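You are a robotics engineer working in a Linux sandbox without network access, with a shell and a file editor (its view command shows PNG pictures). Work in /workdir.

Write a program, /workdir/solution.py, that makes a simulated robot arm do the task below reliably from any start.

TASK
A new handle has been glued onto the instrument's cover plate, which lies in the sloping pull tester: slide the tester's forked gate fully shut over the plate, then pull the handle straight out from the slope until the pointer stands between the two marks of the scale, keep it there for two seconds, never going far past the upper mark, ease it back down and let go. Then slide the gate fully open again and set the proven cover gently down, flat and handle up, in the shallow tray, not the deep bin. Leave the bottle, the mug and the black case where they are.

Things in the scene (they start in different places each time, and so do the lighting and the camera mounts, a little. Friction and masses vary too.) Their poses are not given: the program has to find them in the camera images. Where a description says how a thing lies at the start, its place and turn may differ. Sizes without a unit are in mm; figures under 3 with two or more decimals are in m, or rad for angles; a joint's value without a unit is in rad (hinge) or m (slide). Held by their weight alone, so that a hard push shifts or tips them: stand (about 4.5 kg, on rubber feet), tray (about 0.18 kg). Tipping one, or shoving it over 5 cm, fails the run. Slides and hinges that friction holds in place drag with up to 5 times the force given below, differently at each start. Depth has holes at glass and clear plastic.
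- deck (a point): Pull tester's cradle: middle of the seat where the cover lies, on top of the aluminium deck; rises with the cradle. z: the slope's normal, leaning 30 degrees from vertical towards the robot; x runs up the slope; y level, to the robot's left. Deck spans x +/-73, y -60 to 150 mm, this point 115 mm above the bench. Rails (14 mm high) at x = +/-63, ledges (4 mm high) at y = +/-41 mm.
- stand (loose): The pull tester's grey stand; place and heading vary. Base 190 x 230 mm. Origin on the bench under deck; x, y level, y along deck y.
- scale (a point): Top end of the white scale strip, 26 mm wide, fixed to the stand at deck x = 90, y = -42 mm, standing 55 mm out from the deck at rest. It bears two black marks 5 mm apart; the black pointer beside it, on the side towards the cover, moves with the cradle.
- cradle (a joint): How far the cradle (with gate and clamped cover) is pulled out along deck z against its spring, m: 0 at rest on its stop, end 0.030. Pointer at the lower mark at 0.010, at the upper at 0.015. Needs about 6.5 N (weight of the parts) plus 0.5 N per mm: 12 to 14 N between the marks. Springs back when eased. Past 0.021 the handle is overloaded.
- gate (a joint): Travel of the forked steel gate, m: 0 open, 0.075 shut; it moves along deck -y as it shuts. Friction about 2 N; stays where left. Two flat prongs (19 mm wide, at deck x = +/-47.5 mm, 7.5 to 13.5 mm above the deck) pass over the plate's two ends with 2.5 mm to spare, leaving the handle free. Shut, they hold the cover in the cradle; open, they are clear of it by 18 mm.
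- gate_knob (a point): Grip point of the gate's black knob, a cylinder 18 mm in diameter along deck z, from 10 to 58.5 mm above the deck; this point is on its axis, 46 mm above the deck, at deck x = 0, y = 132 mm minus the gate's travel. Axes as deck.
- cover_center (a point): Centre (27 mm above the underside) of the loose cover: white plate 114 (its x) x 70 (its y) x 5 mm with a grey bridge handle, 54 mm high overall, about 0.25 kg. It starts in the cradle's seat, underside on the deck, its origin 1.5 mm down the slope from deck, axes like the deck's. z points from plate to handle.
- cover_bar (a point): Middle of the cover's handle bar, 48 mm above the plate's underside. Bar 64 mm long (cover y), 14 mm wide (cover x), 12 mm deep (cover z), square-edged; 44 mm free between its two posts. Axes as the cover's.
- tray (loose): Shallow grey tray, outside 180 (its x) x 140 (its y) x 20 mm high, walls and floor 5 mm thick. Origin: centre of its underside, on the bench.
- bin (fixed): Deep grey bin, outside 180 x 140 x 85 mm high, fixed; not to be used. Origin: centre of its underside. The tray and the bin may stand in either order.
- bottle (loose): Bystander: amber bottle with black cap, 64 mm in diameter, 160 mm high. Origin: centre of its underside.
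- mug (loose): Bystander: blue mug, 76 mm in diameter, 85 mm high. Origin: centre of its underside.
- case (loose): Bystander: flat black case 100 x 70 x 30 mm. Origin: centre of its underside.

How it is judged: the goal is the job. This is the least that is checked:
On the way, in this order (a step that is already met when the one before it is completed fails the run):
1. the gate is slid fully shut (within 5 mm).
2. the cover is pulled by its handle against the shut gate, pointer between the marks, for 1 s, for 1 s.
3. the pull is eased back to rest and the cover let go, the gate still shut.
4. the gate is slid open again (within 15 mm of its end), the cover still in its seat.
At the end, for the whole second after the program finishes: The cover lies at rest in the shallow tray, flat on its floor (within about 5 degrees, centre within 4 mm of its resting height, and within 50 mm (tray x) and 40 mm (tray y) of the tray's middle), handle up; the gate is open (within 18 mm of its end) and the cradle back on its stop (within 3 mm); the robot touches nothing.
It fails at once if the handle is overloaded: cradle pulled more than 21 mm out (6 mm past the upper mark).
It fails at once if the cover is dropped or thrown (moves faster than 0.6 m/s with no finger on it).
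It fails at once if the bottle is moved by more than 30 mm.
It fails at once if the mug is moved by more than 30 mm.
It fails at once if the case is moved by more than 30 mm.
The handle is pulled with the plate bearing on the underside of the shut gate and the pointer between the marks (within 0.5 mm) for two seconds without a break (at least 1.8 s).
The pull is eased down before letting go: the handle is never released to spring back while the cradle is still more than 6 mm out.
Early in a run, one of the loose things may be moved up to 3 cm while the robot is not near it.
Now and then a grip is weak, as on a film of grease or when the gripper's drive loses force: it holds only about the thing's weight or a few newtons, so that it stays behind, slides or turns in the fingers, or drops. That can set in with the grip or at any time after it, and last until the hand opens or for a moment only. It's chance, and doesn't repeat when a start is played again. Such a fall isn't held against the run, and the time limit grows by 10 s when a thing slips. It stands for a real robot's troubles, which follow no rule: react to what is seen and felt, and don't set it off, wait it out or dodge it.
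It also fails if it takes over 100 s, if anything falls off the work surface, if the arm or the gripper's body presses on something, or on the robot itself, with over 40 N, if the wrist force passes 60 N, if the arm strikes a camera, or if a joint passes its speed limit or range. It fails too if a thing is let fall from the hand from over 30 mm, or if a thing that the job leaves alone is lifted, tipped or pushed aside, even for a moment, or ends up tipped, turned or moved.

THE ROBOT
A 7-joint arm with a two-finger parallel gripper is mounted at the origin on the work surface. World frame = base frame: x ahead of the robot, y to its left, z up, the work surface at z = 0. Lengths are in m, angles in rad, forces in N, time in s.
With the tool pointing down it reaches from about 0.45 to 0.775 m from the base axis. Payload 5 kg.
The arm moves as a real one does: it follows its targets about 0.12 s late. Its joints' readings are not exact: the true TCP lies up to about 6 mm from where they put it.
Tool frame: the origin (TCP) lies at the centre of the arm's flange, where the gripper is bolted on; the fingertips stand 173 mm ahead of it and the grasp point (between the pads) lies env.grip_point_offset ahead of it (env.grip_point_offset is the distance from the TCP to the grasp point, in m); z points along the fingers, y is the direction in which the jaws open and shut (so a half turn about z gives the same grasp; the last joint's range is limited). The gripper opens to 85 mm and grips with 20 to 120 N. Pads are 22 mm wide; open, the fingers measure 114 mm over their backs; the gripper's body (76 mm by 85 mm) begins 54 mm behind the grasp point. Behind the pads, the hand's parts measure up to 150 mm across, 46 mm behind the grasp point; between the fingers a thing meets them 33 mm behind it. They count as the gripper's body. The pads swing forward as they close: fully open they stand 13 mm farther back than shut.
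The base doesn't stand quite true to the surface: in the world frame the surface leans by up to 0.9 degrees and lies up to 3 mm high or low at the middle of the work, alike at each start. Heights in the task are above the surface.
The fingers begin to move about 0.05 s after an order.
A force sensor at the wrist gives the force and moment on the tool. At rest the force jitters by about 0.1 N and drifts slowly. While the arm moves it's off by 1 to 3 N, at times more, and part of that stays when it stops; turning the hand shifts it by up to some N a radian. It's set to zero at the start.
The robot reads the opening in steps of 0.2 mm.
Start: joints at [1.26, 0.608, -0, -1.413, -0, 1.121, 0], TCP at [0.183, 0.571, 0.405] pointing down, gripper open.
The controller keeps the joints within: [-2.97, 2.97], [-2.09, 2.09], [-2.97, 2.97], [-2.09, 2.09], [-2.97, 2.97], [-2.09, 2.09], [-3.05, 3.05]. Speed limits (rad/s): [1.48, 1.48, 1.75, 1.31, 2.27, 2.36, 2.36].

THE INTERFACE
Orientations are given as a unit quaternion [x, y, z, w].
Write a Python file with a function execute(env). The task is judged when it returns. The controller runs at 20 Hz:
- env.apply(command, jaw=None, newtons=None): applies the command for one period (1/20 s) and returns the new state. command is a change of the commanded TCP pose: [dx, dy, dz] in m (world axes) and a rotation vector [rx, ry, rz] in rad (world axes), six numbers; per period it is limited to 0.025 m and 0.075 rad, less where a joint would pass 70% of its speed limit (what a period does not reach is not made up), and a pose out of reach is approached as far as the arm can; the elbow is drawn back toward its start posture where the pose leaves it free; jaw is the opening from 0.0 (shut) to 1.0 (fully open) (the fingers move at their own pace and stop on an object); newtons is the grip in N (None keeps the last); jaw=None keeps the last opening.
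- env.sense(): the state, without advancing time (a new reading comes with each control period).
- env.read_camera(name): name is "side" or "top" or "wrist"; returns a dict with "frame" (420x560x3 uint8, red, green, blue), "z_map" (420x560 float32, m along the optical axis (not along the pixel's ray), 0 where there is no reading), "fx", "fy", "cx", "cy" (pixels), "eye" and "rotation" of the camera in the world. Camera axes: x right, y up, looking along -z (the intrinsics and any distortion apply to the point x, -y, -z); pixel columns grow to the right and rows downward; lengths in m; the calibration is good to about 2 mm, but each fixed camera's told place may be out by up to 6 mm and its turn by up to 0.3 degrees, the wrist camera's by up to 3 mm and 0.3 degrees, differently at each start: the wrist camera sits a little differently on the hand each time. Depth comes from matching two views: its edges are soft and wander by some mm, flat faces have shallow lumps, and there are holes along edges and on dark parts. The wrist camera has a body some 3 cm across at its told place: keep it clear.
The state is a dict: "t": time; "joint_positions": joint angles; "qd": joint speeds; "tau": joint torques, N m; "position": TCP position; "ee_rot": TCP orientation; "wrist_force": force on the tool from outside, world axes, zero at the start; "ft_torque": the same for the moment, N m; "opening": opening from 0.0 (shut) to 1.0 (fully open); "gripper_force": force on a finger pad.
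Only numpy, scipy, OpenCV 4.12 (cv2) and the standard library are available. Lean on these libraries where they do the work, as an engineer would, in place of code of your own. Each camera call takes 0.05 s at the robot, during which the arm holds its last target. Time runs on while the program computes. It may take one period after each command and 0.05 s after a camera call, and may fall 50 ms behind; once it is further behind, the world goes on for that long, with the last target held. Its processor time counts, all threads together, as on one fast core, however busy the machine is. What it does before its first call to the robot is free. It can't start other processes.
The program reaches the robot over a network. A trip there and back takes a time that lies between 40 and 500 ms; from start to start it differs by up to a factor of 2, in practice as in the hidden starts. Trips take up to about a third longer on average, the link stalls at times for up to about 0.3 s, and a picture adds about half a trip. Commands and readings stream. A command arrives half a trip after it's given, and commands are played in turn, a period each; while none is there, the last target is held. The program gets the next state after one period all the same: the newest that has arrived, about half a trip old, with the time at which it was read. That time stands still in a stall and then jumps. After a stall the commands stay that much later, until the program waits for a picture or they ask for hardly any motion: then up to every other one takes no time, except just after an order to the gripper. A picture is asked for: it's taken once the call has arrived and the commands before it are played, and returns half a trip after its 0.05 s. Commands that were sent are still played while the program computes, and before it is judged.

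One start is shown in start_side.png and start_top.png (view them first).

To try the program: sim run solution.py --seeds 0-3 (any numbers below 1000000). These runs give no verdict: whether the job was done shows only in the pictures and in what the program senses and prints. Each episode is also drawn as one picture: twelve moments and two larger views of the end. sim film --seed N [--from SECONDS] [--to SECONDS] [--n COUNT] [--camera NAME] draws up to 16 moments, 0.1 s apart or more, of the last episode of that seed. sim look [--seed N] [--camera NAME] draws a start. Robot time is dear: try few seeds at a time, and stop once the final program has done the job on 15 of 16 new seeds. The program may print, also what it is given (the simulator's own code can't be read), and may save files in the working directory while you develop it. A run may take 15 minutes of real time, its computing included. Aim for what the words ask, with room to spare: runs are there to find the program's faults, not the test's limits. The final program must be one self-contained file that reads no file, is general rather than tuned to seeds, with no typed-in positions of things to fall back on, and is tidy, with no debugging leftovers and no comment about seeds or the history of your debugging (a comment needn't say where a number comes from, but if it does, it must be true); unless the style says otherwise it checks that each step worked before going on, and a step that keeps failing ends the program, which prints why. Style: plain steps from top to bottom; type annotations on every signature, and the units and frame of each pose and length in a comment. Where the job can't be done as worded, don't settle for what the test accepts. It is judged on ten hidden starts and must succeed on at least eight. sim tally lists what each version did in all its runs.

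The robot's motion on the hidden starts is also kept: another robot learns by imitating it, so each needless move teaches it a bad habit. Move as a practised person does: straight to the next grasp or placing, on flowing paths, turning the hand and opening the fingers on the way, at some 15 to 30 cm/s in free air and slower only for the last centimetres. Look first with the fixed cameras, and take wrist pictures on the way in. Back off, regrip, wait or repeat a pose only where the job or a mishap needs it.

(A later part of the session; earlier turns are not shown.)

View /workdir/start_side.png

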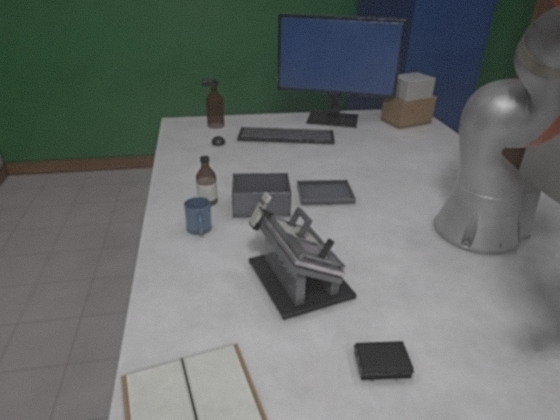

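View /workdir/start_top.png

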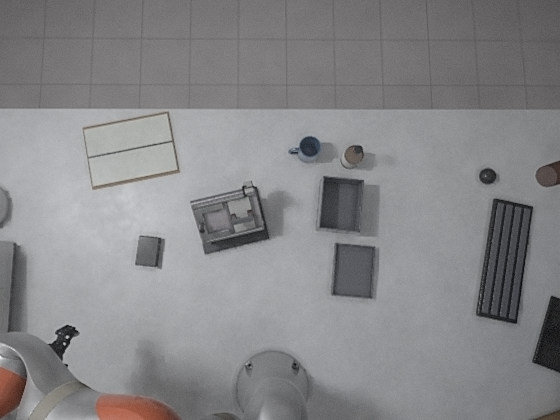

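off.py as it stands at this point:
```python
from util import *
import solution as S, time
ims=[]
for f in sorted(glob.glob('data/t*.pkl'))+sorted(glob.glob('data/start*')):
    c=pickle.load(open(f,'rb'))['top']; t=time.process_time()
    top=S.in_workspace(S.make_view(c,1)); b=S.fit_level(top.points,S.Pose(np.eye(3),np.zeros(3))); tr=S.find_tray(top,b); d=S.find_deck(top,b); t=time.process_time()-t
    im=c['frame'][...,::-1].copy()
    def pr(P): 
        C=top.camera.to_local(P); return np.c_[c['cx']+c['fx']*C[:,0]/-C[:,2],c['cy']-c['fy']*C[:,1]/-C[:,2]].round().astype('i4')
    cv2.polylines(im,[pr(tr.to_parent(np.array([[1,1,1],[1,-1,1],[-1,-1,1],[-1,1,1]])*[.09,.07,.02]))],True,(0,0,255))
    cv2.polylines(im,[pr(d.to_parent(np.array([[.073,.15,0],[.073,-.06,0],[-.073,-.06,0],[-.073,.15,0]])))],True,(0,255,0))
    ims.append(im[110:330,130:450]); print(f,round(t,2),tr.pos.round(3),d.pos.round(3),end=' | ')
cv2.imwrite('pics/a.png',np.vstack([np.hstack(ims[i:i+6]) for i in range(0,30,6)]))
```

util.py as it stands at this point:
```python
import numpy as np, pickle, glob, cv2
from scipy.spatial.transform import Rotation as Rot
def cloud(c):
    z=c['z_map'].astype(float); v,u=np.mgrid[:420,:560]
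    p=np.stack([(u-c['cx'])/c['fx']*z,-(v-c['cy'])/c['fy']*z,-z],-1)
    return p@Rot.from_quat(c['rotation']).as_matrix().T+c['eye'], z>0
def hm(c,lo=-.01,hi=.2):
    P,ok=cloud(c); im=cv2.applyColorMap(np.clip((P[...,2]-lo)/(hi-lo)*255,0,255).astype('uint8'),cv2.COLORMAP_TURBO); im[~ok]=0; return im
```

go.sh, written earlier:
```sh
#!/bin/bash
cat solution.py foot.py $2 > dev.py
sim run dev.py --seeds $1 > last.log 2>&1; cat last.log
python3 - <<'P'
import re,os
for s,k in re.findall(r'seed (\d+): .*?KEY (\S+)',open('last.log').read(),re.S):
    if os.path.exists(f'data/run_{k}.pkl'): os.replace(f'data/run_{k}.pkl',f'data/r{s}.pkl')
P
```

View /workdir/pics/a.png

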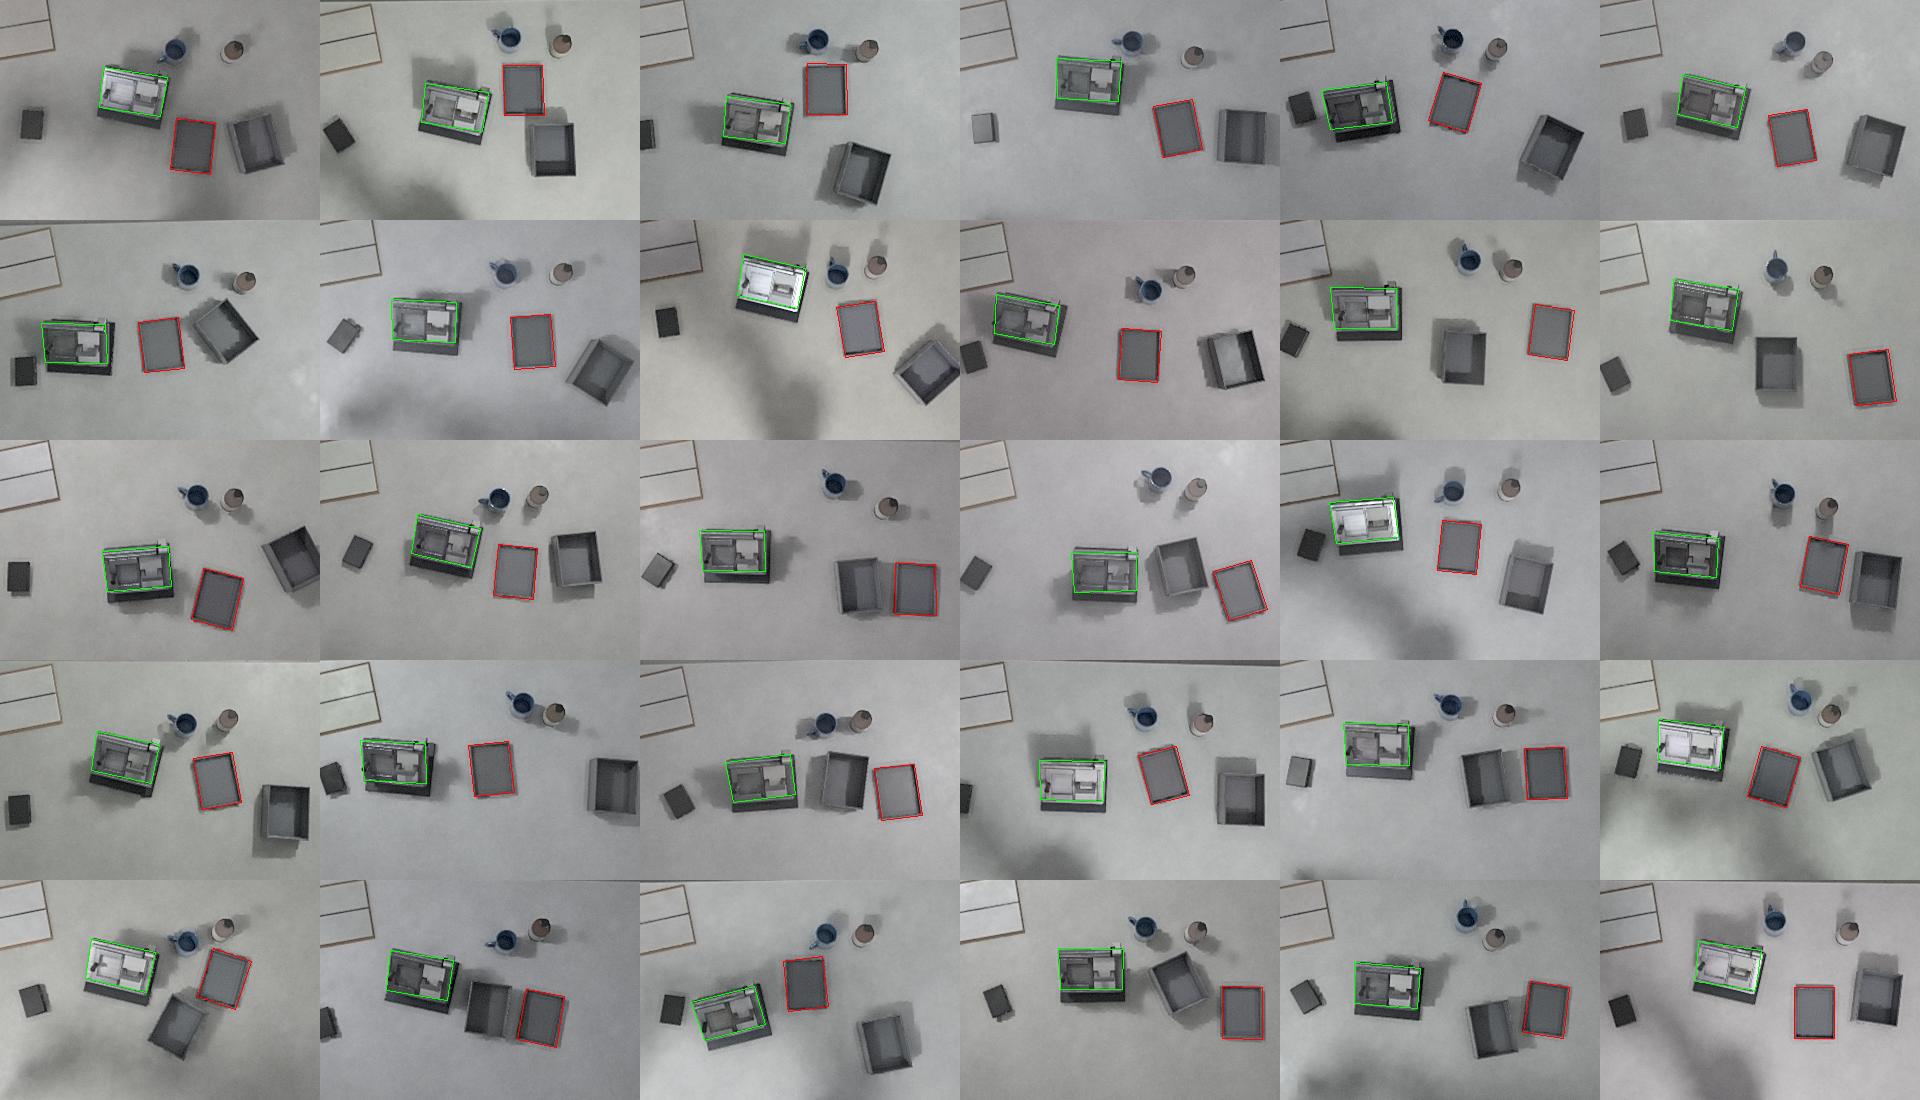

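```bash
cd /workdir; OPENBLAS_NUM_THREADS=1 python3 off.py | tail -3; ./go.sh 0-1
```

```text
data/start_1799214753.345.pkl 0.41 [ 0.467 -0.458  0.007] [0.598 0.025 0.121] | tray score 0.75
data/start_1799214760.825.pkl 0.24 [ 0.472 -0.422  0.001] [0.551 0.083 0.117] | tray score 0.69
data/start_1799214760.834.pkl 0.26 [ 0.482 -0.227 -0.01 ] [0.626 0.031 0.105] | seed 0: ran (27.16 s, 0.17 s of it while the program computed)
  peaks (forces smoothed over 0.04 s; joint_speed as a share of its limit): {'wrist_N': 50.56, 'joint_speed': 0.57}
  printed:
      0.1 camera error [-1.5  2.2  0. ]
      0.4 tray score 0.73
      0.4 lean 15.0
      3.5 fit 0.92 [-12.9  -2.3   6.1] [0.87 0.21 0.28] gate 9.8 seat [-2.5  0.2  0. ]
      3.5 lean 15.0
      4.4 grip 16.9 32.1 [-0.6  4.3 -5.9]
      6.6 slid [ 4.5  7.1 24.7]
      7.5 fit 0.96 [ 1.4 -0.7  1.6] [-0.05 -0.12 -0.19] gate 74.3 seat [-1.6  0.1  0. ]
      8.1 grip 13.1 41.9 [-0.6 -0.8 -5.1]
      9.4 fit 0.96 [ 0.3 -0.2 -0.3] [-0.08 -0.1   0.12] gate 74.0 seat [-1.6  0.2  2.5]
      9.4 cradle 0.012097632075304017 [ -0.6   0.5 -12.4]
     11.8 fit 0.97 [ 0.4 -0.3 -0.3] [-0.02 -0.08  0.27] gate 73.9 seat [-1.8  0.5  2.5]
     11.8 cradle 0.012142765123562172 [ -0.5   0.6 -12.6]
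     14.0 grip 16.9 32.2 [-1.7 -3.8 -8.3]
     16.3 slid [-7.3 -6.7 -6.3]
     17.7 fit 0.96 [ 0.1 -0.8  0. ] [-0.02  0.    0.13] gate 0.2 seat [-1.8  0.8  0. ]
     17.7 carry 0.2 0.06 [0. 0. 0.] [0.    0.    0.005] 0.014 0.074
     18.3 grip 13.1 42.0 [-1.2 -0.6 -5.5]
     21.5 cover fit 1200 0.99 [0.3 0.1 2.2] [-0.   0.1  1.1]
     21.5 tray score 0.5
     21.5 tray [  7.5 -10.5  -0. ] [-0.   0.  -1.5] 2274 0.007380762808253872
     24.3 down [-10.9   8.3  52.5] [ 0.00000000e+00  0.00000000e+00 -9.35599744e-05]
     25.5 Done: the handle held, and the cover lies in the tray.
    KEY 0.44950_-0.01885
seed 1: ran (4.23 s, 0.05 s of it while the program computed)
  peaks (forces smoothed over 0.04 s; joint_speed as a share of its limit): {'wrist_N': 0.99, 'joint_speed': 0.28}
  printed:
      0.2 camera error [-0.9 -0.9  0. ]
      0.4 tray score 0.7
      0.4 lean 40.0
      2.4 fit 0.89 [ -5.4 -10.8   6.3] [0.59 0.15 0.09] gate 2.5 seat [-0.9  0.1  0. ]
      2.4 Stopped: the tester is out of the arm's reach.
    KEY 0.43212_-0.00833
seed 0 drawn, picture: /workdir/pics/film_34_0.png
seed 1 drawn, picture: /workdir/pics/film_34_1.png
2 run
```

```bash
cd /workdir; cat > show.py <<'E'
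from util import *
import sys
log,pics=pickle.load(open(f'data/r{sys.argv[1]}.pkl','rb'))
if len(sys.argv)>2:
  for c,j,s in log:
    if float(sys.argv[2])<=s['t']<=float(sys.argv[3]):
        R=Rot.from_quat(s['ee_rot']); g=s['position']+R.apply([0,0,.1547])
        print(f"{s['t']:.2f}",(c[:3]*1e3).round(1),f'{j*85:.0f}',(g*1e3).round(1),'F',s['wrist_force'].round(1),f"op {s['opening']*85:.1f} gf {s['gripper_force']:.1f}")
ims=[c['frame'][...,::-1] for n,c,s in pics[2:]]
while len(ims)%4: ims.append(ims[0]*0)
cv2.imwrite('pics/a.png',np.vstack([np.hstack(ims[i:i+4]) for i in range(0,len(ims),4)]))
E
python3 show.py 0 3.5 10; echo; python3 show.py 0 21.4 25
```

View /workdir/pics/a.png

View /workdir/pics/film_34_0.png

```text
3.52 [ 0.1 -1.1 -1.1] 44 [610.1 216.4 212.4] F [-0.3  0.2 -0.4] op 44.1 gf 0.0
3.58 [ 0.2 -3.1 -3.3] 44 [610.2 216.4 212.4] F [-0.3  0.2 -0.3] op 44.1 gf 0.0
3.62 [ 0.4 -4.9 -5.2] 44 [610.2 216.3 212.3] F [-0.4  0.5 -0.2] op 44.1 gf 0.0
3.66 [ 0.5 -6.3 -6.7] 44 [610.3 216.  212. ] F [-0.5  0.7  0.2] op 44.1 gf 0.0
3.72 [ 0.5 -7.2 -7.6] 44 [610.5 214.5 210.2] F [-0.4  1.2  1.1] op 44.1 gf 0.0
3.77 [ 0.6 -7.5 -7.9] 44 [610.8 211.7 207. ] F [0.1 1.1 1.6] op 44.1 gf 0.0
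3.83 [ 0.5 -7.2 -7.6] 44 [611.3 206.6 201.2] F [1.3 0.8 1.2] op 44.1 gf 0.0
3.88 [ 0.5 -6.3 -6.7] 44 [611.9 200.8 194.8] F [0.9 1.4 1. ] op 44.1 gf 0.0
3.92 [ 0.4 -4.9 -5.2] 44 [612.5 194.3 187.5] F [-0.4  0.7 -0.6] op 44.1 gf 0.0
3.98 [ 0.2 -3.1 -3.3] 44 [613.  187.5 180.1] F [-0.4 -0.4 -0.6] op 44.1 gf 0.0
4.03 [ 0.1 -1.1 -1.1] 44 [613.5 181.2 173.1] F [-0.5  0.2 -0.8] op 44.1 gf 0.0
4.08 [ 0. -0. -0.] 44 [613.9 175.8 167.1] F [ 0.8 -1.5 -0.3] op 44.1 gf 0.0
4.12 [0. 0. 0.] 0 [614.2 172.1 163.1] F [ 0.6 -2.  -1.3] op 44.1 gf 0.0
4.17 [0. 0. 0.] 0 [614.4 168.9 159.6] F [-0.  -2.2 -1.6] op 44.1 gf 0.0
4.22 [0. 0. 0.] 0 [614.6 167.1 157.5] F [ 0.5 -1.  -0.7] op 43.4 gf 0.0
4.26 [0. 0. 0.] 0 [614.6 166.6 156.9] F [ 0.4 -0.8 -0.5] op 39.4 gf 0.0
4.32 [0. 0. 0.] 0 [614.7 166.2 156.4] F [ 0.3 -0.  -0.6] op 30.8 gf 0.0
4.38 [0. 0. 0.] 0 [614.7 166.1 156.2] F [ 0.   0.1 -0.5] op 22.0 gf 0.0
4.42 [0. 0. 0.] 0 [615.  166.1 156.4] F [ 1.8 -0.9  6.9] op 16.9 gf 32.1
4.47 [-0.1 -0.4 -0. ] 0 [615.  166.1 156.5] F [1.5 0.2 4.9] op 16.9 gf 32.1
4.51 [-0.3 -1.3 -0. ] 0 [615.  166.1 156.5] F [1.4 0.4 5.5] op 16.9 gf 32.1
4.58 [-0.5 -2.2 -0. ] 0 [615.  166.1 156.5] F [1.2 0.9 5.6] op 16.9 gf 32.1
4.62 [-0.7 -3.  -0. ] 0 [615.  166.  156.5] F [1.6 3.1 5.9] op 16.9 gf 32.3
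4.67 [-0.9 -3.7 -0.1] 0 [614.9 165.6 156.5] F [2.4 5.9 5.6] op 16.9 gf 32.3
4.72 [-1.  -4.3 -0.1] 0 [614.6 164.7 156.4] F [2.4 5.8 5.9] op 16.9 gf 32.3
4.77 [-1.1 -4.7 -0.1] 0 [614.2 162.8 156.4] F [1.6 5.4 6. ] op 16.9 gf 32.3
4.82 [-1.2 -5.1 -0.1] 0 [613.6 160.1 156.4] F [1.7 6.2 6.5] op 16.9 gf 32.4
4.87 [-1.3 -5.3 -0.1] 0 [612.8 156.7 156.4] F [1.4 5.9 8. ] op 16.9 gf 32.4
4.92 [-1.3 -5.3 -0.1] 0 [611.6 152.  156.3] F [0.6 6.7 9.7] op 16.9 gf 32.5
4.97 [-1.3 -5.2 -0.1] 0 [610.8 148.2 156.3] F [-0.1  6.5 10.7] op 16.9 gf 32.7
5.02 [-1.2 -5.  -0.1] 0 [609.6 143.3 156.3] F [-0.5  6.  11.4] op 16.9 gf 32.8
5.07 [-1.1 -4.6 -0.1] 0 [608.4 138.2 156.3] F [-1.6  6.  12.1] op 16.9 gf 33.0
5.12 [-1.  -4.1 -0.1] 0 [606.9 132.1 156.2] F [-4.3  6.6 14.2] op 16.9 gf 33.2
5.17 [-0.8 -3.4 -0. ] 0 [605.7 127.  156.2] F [-3.9  5.1 15.8] op 16.9 gf 33.4
5.22 [-0.6 -2.7 -0. ] 0 [604.7 122.9 156.2] F [-3.2  5.9 17.8] op 16.9 gf 33.5
5.28 [-0.5 -1.9 -0. ] 0 [603.5 117.5 156.1] F [-4.6  5.9 19. ] op 16.9 gf 33.7
5.33 [-0.2 -1.  -0. ] 0 [602.5 113.5 156.1] F [-5.1  6.7 19.4] op 16.9 gf 33.8
5.37 [-0.  -0.2 -0. ] 0 [601.8 110.5 156.1] F [-5.6  6.7 21.2] op 16.9 gf 33.9
5.42 [0. 0. 0.] 0 [601.  107.3 156.1] F [-5.8  6.7 21.5] op 16.9 gf 34.0
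5.46 [0. 0. 0.] 0 [600.7 105.9 156.1] F [-6.   6.3 22.4] op 16.9 gf 34.0
5.53 [0. 0. 0.] 0 [600.3 104.2 156.1] F [-5.4  6.3 23.3] op 16.9 gf 34.0
5.57 [0. 0. 0.] 0 [600.2 103.7 156.1] F [-5.3  6.5 23.3] op 16.9 gf 34.0
5.62 [0. 0. 0.] 0 [600.2 103.4 156.1] F [-5.2  7.  23.3] op 16.9 gf 34.0
5.67 [0. 0. 0.] 0 [600.1 103.4 156.1] F [-5.1  7.1 23.4] op 16.9 gf 34.1
5.71 [0. 0. 0.] 0 [600.1 103.4 156.1] F [-5.4  7.  23.5] op 16.9 gf 34.1
5.78 [0. 0. 0.] 0 [600.1 103.3 156.1] F [-5.7  7.1 23.7] op 16.9 gf 34.1
5.82 [0. 0. 0.] 0 [600.1 103.3 156.1] F [-5.6  7.2 23.6] op 16.9 gf 34.1
5.86 [0. 0. 0.] 0 [600.1 103.3 156.1] F [-5.7  7.2 23.6] op 16.9 gf 34.1
5.92 [0. 0. 0.] 0 [600.1 103.3 156.1] F [-5.6  7.2 23.6] op 16.9 gf 34.1
5.97 [0. 0. 0.] 0 [600.1 103.3 156.1] F [-5.7  7.2 23.7] op 16.9 gf 34.1
6.01 [0. 0. 0.] 0 [600.1 103.3 156.1] F [-5.7  7.2 23.6] op 16.9 gf 34.1
6.07 [0. 0. 0.] 0 [600.1 103.3 156.1] F [-5.7  7.2 23.7] op 16.9 gf 34.1
6.12 [0. 0. 0.] 0 [600.1 103.3 156.1] F [-5.7  7.2 23.5] op 16.9 gf 34.1
6.17 [0. 0. 0.] 0 [600.1 103.3 156.1] F [-5.8  7.2 23.6] op 16.9 gf 34.1
6.22 [0. 0. 0.] 0 [600.1 103.3 156.1] F [-5.7  7.2 23.5] op 16.9 gf 34.1
6.28 [0. 0. 0.] 0 [600.1 103.3 156.1] F [-5.6  7.2 23.6] op 16.9 gf 34.1
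6.32 [0. 0. 0.] 0 [600.1 103.3 156.1] F [-5.6  7.1 23.5] op 16.9 gf 34.1
6.36 [0. 0. 0.] 0 [600.1 103.3 156.1] F [-5.7  7.2 23.6] op 16.9 gf 34.1
6.42 [0. 0. 0.] 0 [600.1 103.3 156.1] F [-5.6  7.2 23.5] op 16.9 gf 34.1
6.47 [0. 0. 0.] 0 [600.1 103.3 156.1] F [-5.7  7.3 23.7] op 16.9 gf 34.1
6.53 [0. 0. 0.] 0 [600.1 103.3 156.1] F [-5.7  7.2 23.5] op 16.9 gf 34.1
6.57 [0. 0. 0.] 0 [600.1 103.3 156.1] F [-5.6  7.1 23.5] op 16.9 gf 34.1
6.62 [0. 0. 0.] 44 [600.1 103.3 156.1] F [-5.7  7.2 23.6] op 16.9 gf 34.1
6.67 [0. 0. 0.] 44 [600.1 103.3 156.1] F [-5.6  7.2 23.6] op 16.9 gf 34.1
6.72 [0. 0. 0.] 44 [600.1 103.3 156.1] F [-3.1  5.7 19.3] op 17.3 gf 16.0
6.77 [0. 0. 0.] 44 [599.8 102.9 155.7] F [-0.4 -0.2 -0.5] op 22.8 gf 0.0
6.83 [-0.4 -1.5 -0.1] 44 [599.5 102.7 155.4] F [-0.   0.  -0.3] op 31.4 gf 0.0
6.88 [-1.2 -4.3 -0.2] 44 [599.5 102.6 155.3] F [-0.2  0.1 -0.3] op 38.8 gf 0.0
6.92 [-1.9 -6.6 -0.2] 44 [599.4 102.6 155.3] F [-0.1  0.8 -0.2] op 43.8 gf 0.0
6.97 [-2.3 -8.2 -0.3] 44 [599.3 102.1 155.3] F [ 0.2  1.2 -0.2] op 43.9 gf 0.0
7.03 [-2.5 -8.9 -0.3] 44 [598.7 100.  155.1] F [ 0.5  1.6 -0.1] op 44.1 gf 0.0
7.06 [-2.5 -8.7 -0.3] 44 [598.   97.5 155.1] F [0.2 1.7 0.2] op 44.1 gf 0.0
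7.12 [-2.1 -7.5 -0.3] 44 [596.2  91.  154.8] F [-0.   2.3  0.5] op 44.1 gf 0.0
7.17 [-1.6 -5.6 -0.2] 44 [594.2  83.7 154.6] F [0.4 2.2 1.6] op 44.1 gf 0.0
7.22 [-0.8 -3.  -0.1] 44 [592.   75.5 154.3] F [-0.3  1.  -0.5] op 44.1 gf 0.0
7.28 [-0.1 -0.4 -0. ] 44 [589.3  66.  154. ] F [-0.4 -1.2 -0.9] op 44.1 gf 0.0
7.51 [ 0.1 -0.1  0.4] 44 [584.3  48.5 153.4] F [-0.  -0.1 -0.5] op 44.1 gf 0.0
7.56 [ 0.3 -0.3  0.8] 44 [584.1  48.2 153.3] F [ 0.3  0.1 -0.4] op 44.1 gf 0.0
7.61 [ 0.3 -0.3  0.8] 44 [584.1  48.  153.3] F [ 0.2  0.3 -0.5] op 44.1 gf 0.0
7.66 [ 0.1 -0.1  0.4] 44 [584.1  47.9 153.6] F [ 0.   0.2 -0.7] op 44.1 gf 0.0
7.70 [0. 0. 0.] 0 [584.3  47.7 154. ] F [ 0.2  0.5 -0.8] op 44.1 gf 0.0
7.76 [0. 0. 0.] 0 [584.6  47.4 154.8] F [ 0.1  0.4 -0.1] op 44.1 gf 0.0
7.80 [0. 0. 0.] 0 [584.8  47.2 155.2] F [ 0.5  0.5 -0.2] op 43.4 gf 0.0
7.86 [0. 0. 0.] 0 [584.9  47.  155.6] F [ 0.5  0.1 -0.1] op 35.8 gf 0.0
7.91 [0. 0. 0.] 0 [584.9  47.  155.7] F [ 0.3  0.3 -0.2] op 28.3 gf 0.0
7.95 [0. 0. 0.] 0 [585.   46.9 155.8] F [ 0.3  0.2 -0.4] op 22.0 gf 0.0
8.01 [0. 0. 0.] 0 [585.   46.9 155.8] F [-5.7 -0.1  6.7] op 13.4 gf 17.1
8.05 [0. 0. 0.] 0 [584.9  46.9 155.9] F [-2.9  1.6  3.4] op 13.1 gf 41.9
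8.11 [-0.   0.   0.1] 0 [584.9  46.9 155.9] F [-2.5  1.3  3.2] op 13.1 gf 41.8
8.14 [-0.1  0.   0.2] 0 [584.9  46.9 155.9] F [-2.5  1.3  3.3] op 13.1 gf 41.8
8.20 [-0.2  0.   0.3] 0 [584.9  46.9 155.9] F [-2.3  1.3  2.9] op 13.1 gf 41.8
8.25 [-0.3  0.1  0.5] 0 [584.9  46.9 155.9] F [-1.   0.8  0.9] op 13.1 gf 41.5
8.31 [-0.3  0.1  0.6] 0 [584.8  46.9 155.9] F [ 0.   0.2 -2.5] op 13.1 gf 41.0
8.34 [-0.4  0.1  0.7] 0 [584.7  46.9 156. ] F [ 0.1  0.  -2.8] op 13.1 gf 40.9
8.39 [-0.4  0.1  0.8] 0 [584.6  47.  156.3] F [ 0.5 -0.1 -2.9] op 13.1 gf 40.9
8.46 [-0.5  0.1  0.9] 0 [584.3  47.  156.8] F [ 0.3  0.1 -3. ] op 13.1 gf 40.9
8.50 [-0.5  0.1  0.9] 0 [584.   47.1 157.3] F [ 0.6  0.1 -3.1] op 13.1 gf 40.9
8.55 [-0.5  0.1  0.9] 0 [583.6  47.2 157.9] F [ 0.7 -0.2 -3.8] op 13.1 gf 40.8
8.60 [-0.5  0.1  1. ] 0 [583.2  47.3 158.6] F [ 2.9 -0.8 -7.7] op 13.1 gf 40.3
8.65 [-0.5  0.1  0.9] 0 [582.8  47.4 159.4] F [ 2.9 -1.3 -8.3] op 13.1 gf 40.2
8.71 [-0.5  0.1  0.9] 0 [582.2  47.5 160.4] F [ 3.2 -1.  -7.9] op 13.1 gf 40.2
8.75 [-0.5  0.1  0.9] 0 [581.8  47.6 161.2] F [ 3.9 -0.3 -8.6] op 13.1 gf 40.1
8.80 [-0.5  0.1  0.8] 0 [581.3  47.7 162.1] F [ 4.1 -0.4 -9.3] op 13.1 gf 40.0
8.85 [-0.4  0.1  0.7] 0 [580.8  47.9 163.1] F [ 3.7 -0.3 -9.9] op 13.1 gf 40.0
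8.89 [-0.4  0.1  0.6] 0 [580.4  48.  163.8] F [ 4.1 -0.8 -9.9] op 13.1 gf 39.9
8.96 [-0.3  0.1  0.5] 0 [579.7  48.1 165. ] F [  4.3  -1.  -10.4] op 13.1 gf 39.8
9.00 [-0.2  0.   0.4] 0 [579.3  48.2 165.7] F [  4.6  -0.9 -10.3] op 13.1 gf 39.8
9.05 [-0.1  0.   0.3] 0 [578.9  48.3 166.4] F [  4.5  -1.  -10.9] op 13.1 gf 39.7
9.11 [-0.1  0.   0.1] 0 [578.5  48.4 167.1] F [  4.7  -0.7 -11.3] op 13.1 gf 39.7
9.14 [-0.  0.  0.] 0 [578.3  48.5 167.5] F [  5.3  -0.6 -11.3] op 13.1 gf 39.7
9.21 [0. 0. 0.] 0 [578.   48.5 168.1] F [  5.   -0.9 -11.9] op 13.1 gf 39.7
9.25 [0. 0. 0.] 0 [577.9  48.6 168.3] F [  5.3  -0.6 -11.7] op 13.1 gf 39.6
9.45 [0. 0. 0.] 0 [577.7  48.6 168.6] F [  5.6  -0.5 -11.9] op 13.1 gf 39.6
9.53 [0. 0. 0.] 0 [577.7  48.6 168.6] F [  5.7  -0.5 -12. ] op 13.1 gf 39.6
9.59 [0. 0. 0.] 0 [577.7  48.6 168.6] F [  5.7  -0.5 -11.9] op 13.1 gf 39.6
9.64 [0. 0. 0.] 0 [577.7  48.6 168.6] F [  5.8  -0.5 -11.9] op 13.1 gf 39.6
9.69 [0. 0. 0.] 0 [577.7  48.6 168.6] F [  5.8  -0.3 -11.9] op 13.1 gf 39.6
9.73 [0. 0. 0.] 0 [577.7  48.6 168.6] F [  5.7  -0.3 -11.9] op 13.1 gf 39.6
9.79 [0. 0. 0.] 0 [577.7  48.6 168.6] F [  5.7  -0.3 -11.8] op 13.1 gf 39.6
9.82 [0. 0. 0.] 0 [577.7  48.6 168.6] F [  5.8  -0.4 -11.9] op 13.1 gf 39.6
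9.89 [0. 0. 0.] 0 [577.7  48.6 168.6] F [  5.7  -0.4 -11.9] op 13.1 gf 39.6
9.93 [0. 0. 0.] 0 [577.7  48.6 168.6] F [  5.7  -0.3 -11.9] op 13.1 gf 39.6
9.98 [0. 0. 0.] 0 [577.7  48.6 168.6] F [  5.8  -0.3 -11.9] op 13.1 gf 39.6

21.51 [ 0.1 -0.2 -0.5] 0 [ 597.6 -277.6   95.9] F [-0.2  0.4 -3.3] op 13.1 gf 40.8
21.57 [ 0.2 -0.4 -1.5] 0 [ 597.6 -277.6   95.7] F [ 0.   0.4 -3.2] op 13.1 gf 40.8
21.61 [ 0.3 -0.7 -2.3] 0 [ 597.7 -277.6   95.7] F [-0.1  0.4 -3. ] op 13.1 gf 40.8
21.65 [ 0.4 -1.  -3.1] 0 [ 597.7 -277.7   95.5] F [-0.2  0.8 -2.6] op 13.1 gf 40.8
21.72 [ 0.5 -1.1 -3.8] 0 [ 597.8 -278.    94.5] F [-0.2  0.4 -2.1] op 13.1 gf 40.8
21.76 [ 0.6 -1.3 -4.2] 0 [ 598.  -278.4   93.3] F [ 0.   1.1 -1.7] op 13.1 gf 40.8
21.81 [ 0.6 -1.4 -4.4] 0 [ 598.2 -279.    91.1] F [ 0.2  0.8 -2.2] op 13.1 gf 40.8
21.87 [ 0.6 -1.4 -4.5] 0 [ 598.6 -280.    87.6] F [ 0.1  0.4 -1.3] op 13.1 gf 40.8
21.91 [ 0.6 -1.3 -4.3] 0 [ 598.9 -280.9   84.6] F [-0.   0.1 -1. ] op 13.1 gf 40.8
21.97 [ 0.5 -1.2 -3.9] 0 [ 599.3 -282.3   79.9] F [-0.8  0.8 -2.3] op 13.1 gf 40.8
22.01 [ 0.4 -1.  -3.3] 0 [ 599.7 -283.3   76.3] F [-0.   0.9 -2.4] op 13.1 gf 40.8
22.07 [ 0.3 -0.8 -2.6] 0 [ 600.1 -284.8   71.3] F [ 0.3 -0.  -2.1] op 13.1 gf 40.8
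22.12 [ 0.2 -0.5 -1.7] 0 [ 600.5 -286.    67.2] F [ 0.4 -0.4 -3.3] op 13.1 gf 40.8
22.15 [ 0.1 -0.2 -0.8] 0 [ 600.8 -286.7   64.6] F [ 0.1  0.1 -4. ] op 13.1 gf 40.8
22.15 [ 0. -0. -0.] 0 [ 600.8 -286.7   64.6] F [ 0.1  0.1 -4. ] op 13.1 gf 40.8
22.15 [ 0.  0. -0.] 0 [ 600.8 -286.7   64.6] F [ 0.1  0.1 -4. ] op 13.1 gf 40.8
22.15 [ 0.   0.  -0.1] 0 [ 600.8 -286.7   64.6] F [ 0.1  0.1 -4. ] op 13.1 gf 40.8
22.37 [ 0.   0.  -0.1] 0 [ 601.6 -289.4   55.4] F [-0.1  0.6 -3.4] op 13.1 gf 40.8
22.42 [ 0.   0.  -0.1] 0 [ 601.7 -289.6   55. ] F [-0.1  0.2 -3. ] op 13.1 gf 40.8
22.46 [ 0.   0.  -0.2] 0 [ 601.7 -289.6   54.9] F [-0.   0.4 -2.9] op 13.1 gf 40.8
22.52 [ 0.   0.  -0.2] 0 [ 601.7 -289.6   54.8] F [-0.   0.5 -2.8] op 13.1 gf 40.8
22.57 [ 0.   0.  -0.2] 0 [ 601.8 -289.6   54.7] F [-0.   0.2 -2.8] op 13.1 gf 40.8
22.62 [ 0.   0.  -0.3] 0 [ 601.8 -289.7   54.7] F [-0.2  0.2 -2.7] op 13.1 gf 40.8
22.66 [ 0.   0.  -0.3] 0 [ 601.8 -289.7   54.6] F [-0.1  0.2 -2.8] op 13.1 gf 40.8
22.72 [ 0.   0.  -0.3] 0 [ 601.8 -289.7   54.5] F [-0.   0.1 -2.8] op 13.1 gf 40.8
22.77 [ 0.   0.  -0.3] 0 [ 601.8 -289.7   54.4] F [-0.1  0.2 -2.7] op 13.1 gf 40.8
22.81 [ 0.   0.  -0.3] 0 [ 601.8 -289.7   54.2] F [-0.1  0.3 -2.9] op 13.1 gf 40.8
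22.86 [ 0.   0.  -0.3] 0 [ 601.8 -289.7   54. ] F [ 0.3  0.5 -2.9] op 13.1 gf 40.8
22.91 [ 0.   0.  -0.3] 0 [ 601.8 -289.7   53.8] F [-0.1  0.5 -2.5] op 13.1 gf 40.8
22.96 [ 0.   0.  -0.3] 0 [ 601.8 -289.7   53.5] F [-0.3  0.4 -2.9] op 13.1 gf 40.8
23.02 [ 0.   0.  -0.3] 0 [ 601.8 -289.7   53.2] F [-0.6  0.3 -1.7] op 13.1 gf 41.0
23.07 [ 0.   0.  -0.3] 0 [ 601.8 -289.7   53. ] F [-1.   0.   0.3] op 13.1 gf 41.2
23.10 [ 0.   0.  -0.3] 0 [ 601.8 -289.7   52.8] F [-2.1  1.5  7.1] op 13.1 gf 42.2
23.17 [0. 0. 0.] 0 [ 601.9 -289.8   52.7] F [-4.   3.  15.9] op 13.1 gf 43.2
23.21 [0. 0. 0.] 0 [ 601.9 -289.8   52.7] F [-5.2  4.  21.8] op 13.1 gf 44.0
23.26 [0. 0. 0.] 0 [ 602.  -289.9   52.6] F [-6.6  5.1 28.7] op 13.1 gf 44.9
23.31 [0. 0. 0.] 0 [ 602.1 -289.9   52.6] F [-8.   6.4 35.2] op 13.1 gf 45.7
23.37 [0. 0. 0.] 0 [ 602.2 -290.    52.5] F [-9.3  7.6 42.6] op 13.1 gf 46.7
23.42 [0. 0. 0.] 0 [ 602.2 -290.    52.5] F [-10.2   8.2  46.5] op 13.1 gf 47.2
23.46 [0. 0. 0.] 0 [ 602.3 -290.1   52.5] F [-10.5   8.2  47.7] op 13.1 gf 47.4
23.51 [0. 0. 0.] 0 [ 602.3 -290.1   52.5] F [-10.6   8.5  48.1] op 13.1 gf 47.5
23.57 [0. 0. 0.] 0 [ 602.3 -290.1   52.5] F [-10.6   8.4  48.3] op 13.1 gf 47.5
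23.62 [0. 0. 0.] 0 [ 602.3 -290.1   52.5] F [-10.7   8.4  48.4] op 13.1 gf 47.5
23.65 [0. 0. 0.] 0 [ 602.3 -290.1   52.5] F [-10.8   8.2  48.4] op 13.1 gf 47.5
23.71 [0. 0. 0.] 0 [ 602.3 -290.1   52.5] F [-10.8   8.3  48.5] op 13.1 gf 47.5
23.76 [0. 0. 0.] 0 [ 602.3 -290.1   52.5] F [-10.7   8.3  48.5] op 13.1 gf 47.5
23.81 [0. 0. 0.] 0 [ 602.3 -290.1   52.5] F [-10.8   8.3  48.6] op 13.1 gf 47.5
23.87 [0. 0. 0.] 0 [ 602.3 -290.1   52.5] F [-10.9   8.3  48.5] op 13.1 gf 47.5
23.91 [0. 0. 0.] 0 [ 602.3 -290.1   52.5] F [-10.7   8.2  48.6] op 13.1 gf 47.5
23.97 [0. 0. 0.] 0 [ 602.3 -290.1   52.5] F [-10.8   8.3  48.6] op 13.1 gf 47.5
24.01 [0. 0. 0.] 0 [ 602.3 -290.1   52.5] F [-10.9   8.2  48.7] op 13.1 gf 47.5
24.06 [0. 0. 0.] 0 [ 602.3 -290.1   52.5] F [-10.8   8.2  48.6] op 13.1 gf 47.5
24.06 [0. 0. 0.] 0 [ 602.3 -290.1   52.5] F [-10.8   8.2  48.6] op 13.1 gf 47.5
24.06 [0. 0. 0.] 0 [ 602.3 -290.1   52.5] F [-10.8   8.2  48.6] op 13.1 gf 47.5
24.06 [0. 0. 0.] 0 [ 602.3 -290.1   52.5] F [-10.8   8.2  48.6] op 13.1 gf 47.5
24.06 [0. 0. 0.] 0 [ 602.3 -290.1   52.5] F [-10.8   8.2  48.6] op 13.1 gf 47.5
24.32 [0. 0. 0.] 0 [ 602.3 -290.1   52.5] F [-10.8   8.3  48.5] op 13.1 gf 47.5
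24.36 [0. 0. 0.] 44 [ 602.3 -290.1   52.5] F [-10.8   8.3  48.6] op 13.1 gf 47.5
24.41 [0. 0. 0.] 44 [ 602.3 -290.1   52.5] F [-10.9   8.4  48.6] op 13.1 gf 47.5
24.46 [0. 0. 0.] 44 [ 602.3 -290.1   52.5] F [-10.8   8.3  48.6] op 13.1 gf 47.5
24.52 [0. 0. 0.] 44 [ 602.3 -290.1   52.5] F [-10.9   8.3  48.7] op 13.1 gf 47.5
24.56 [0. 0. 0.] 44 [ 602.3 -290.1   52.4] F [ 4.7 -1.4  3.3] op 14.5 gf 0.0
24.62 [0. 0. 0.] 44 [ 602.  -289.8   51.2] F [ 0.   0.5 -0.6] op 22.7 gf 0.0
24.67 [0.  0.  1.5] 44 [ 601.9 -289.7   50.8] F [-0.3  0.3 -0.1] op 30.2 gf 0.0
24.71 [0.  0.  4.4] 44 [ 601.9 -289.7   50.8] F [-0.3  0.1  0. ] op 36.3 gf 0.0
24.76 [0. 0. 7.] 44 [ 601.8 -289.7   50.8] F [-0.3  0.2 -0. ] op 43.1 gf 0.0
24.81 [0. 0. 9.] 44 [ 601.8 -289.7   50.8] F [-0.3  0.2  0. ] op 43.9 gf 0.0
24.87 [ 0.   0.  10.4] 44 [ 601.8 -289.7   50.9] F [-0.3  0.2 -0.7] op 44.1 gf 0.0
24.91 [ 0.   0.  10.9] 44 [ 601.8 -289.7   51.6] F [-0.5  0.5 -1.7] op 44.1 gf 0.0
24.96 [ 0.   0.  10.7] 44 [ 601.7 -289.6   54.1] F [-0.2  0.6 -2.3] op 44.1 gf 0.0
```

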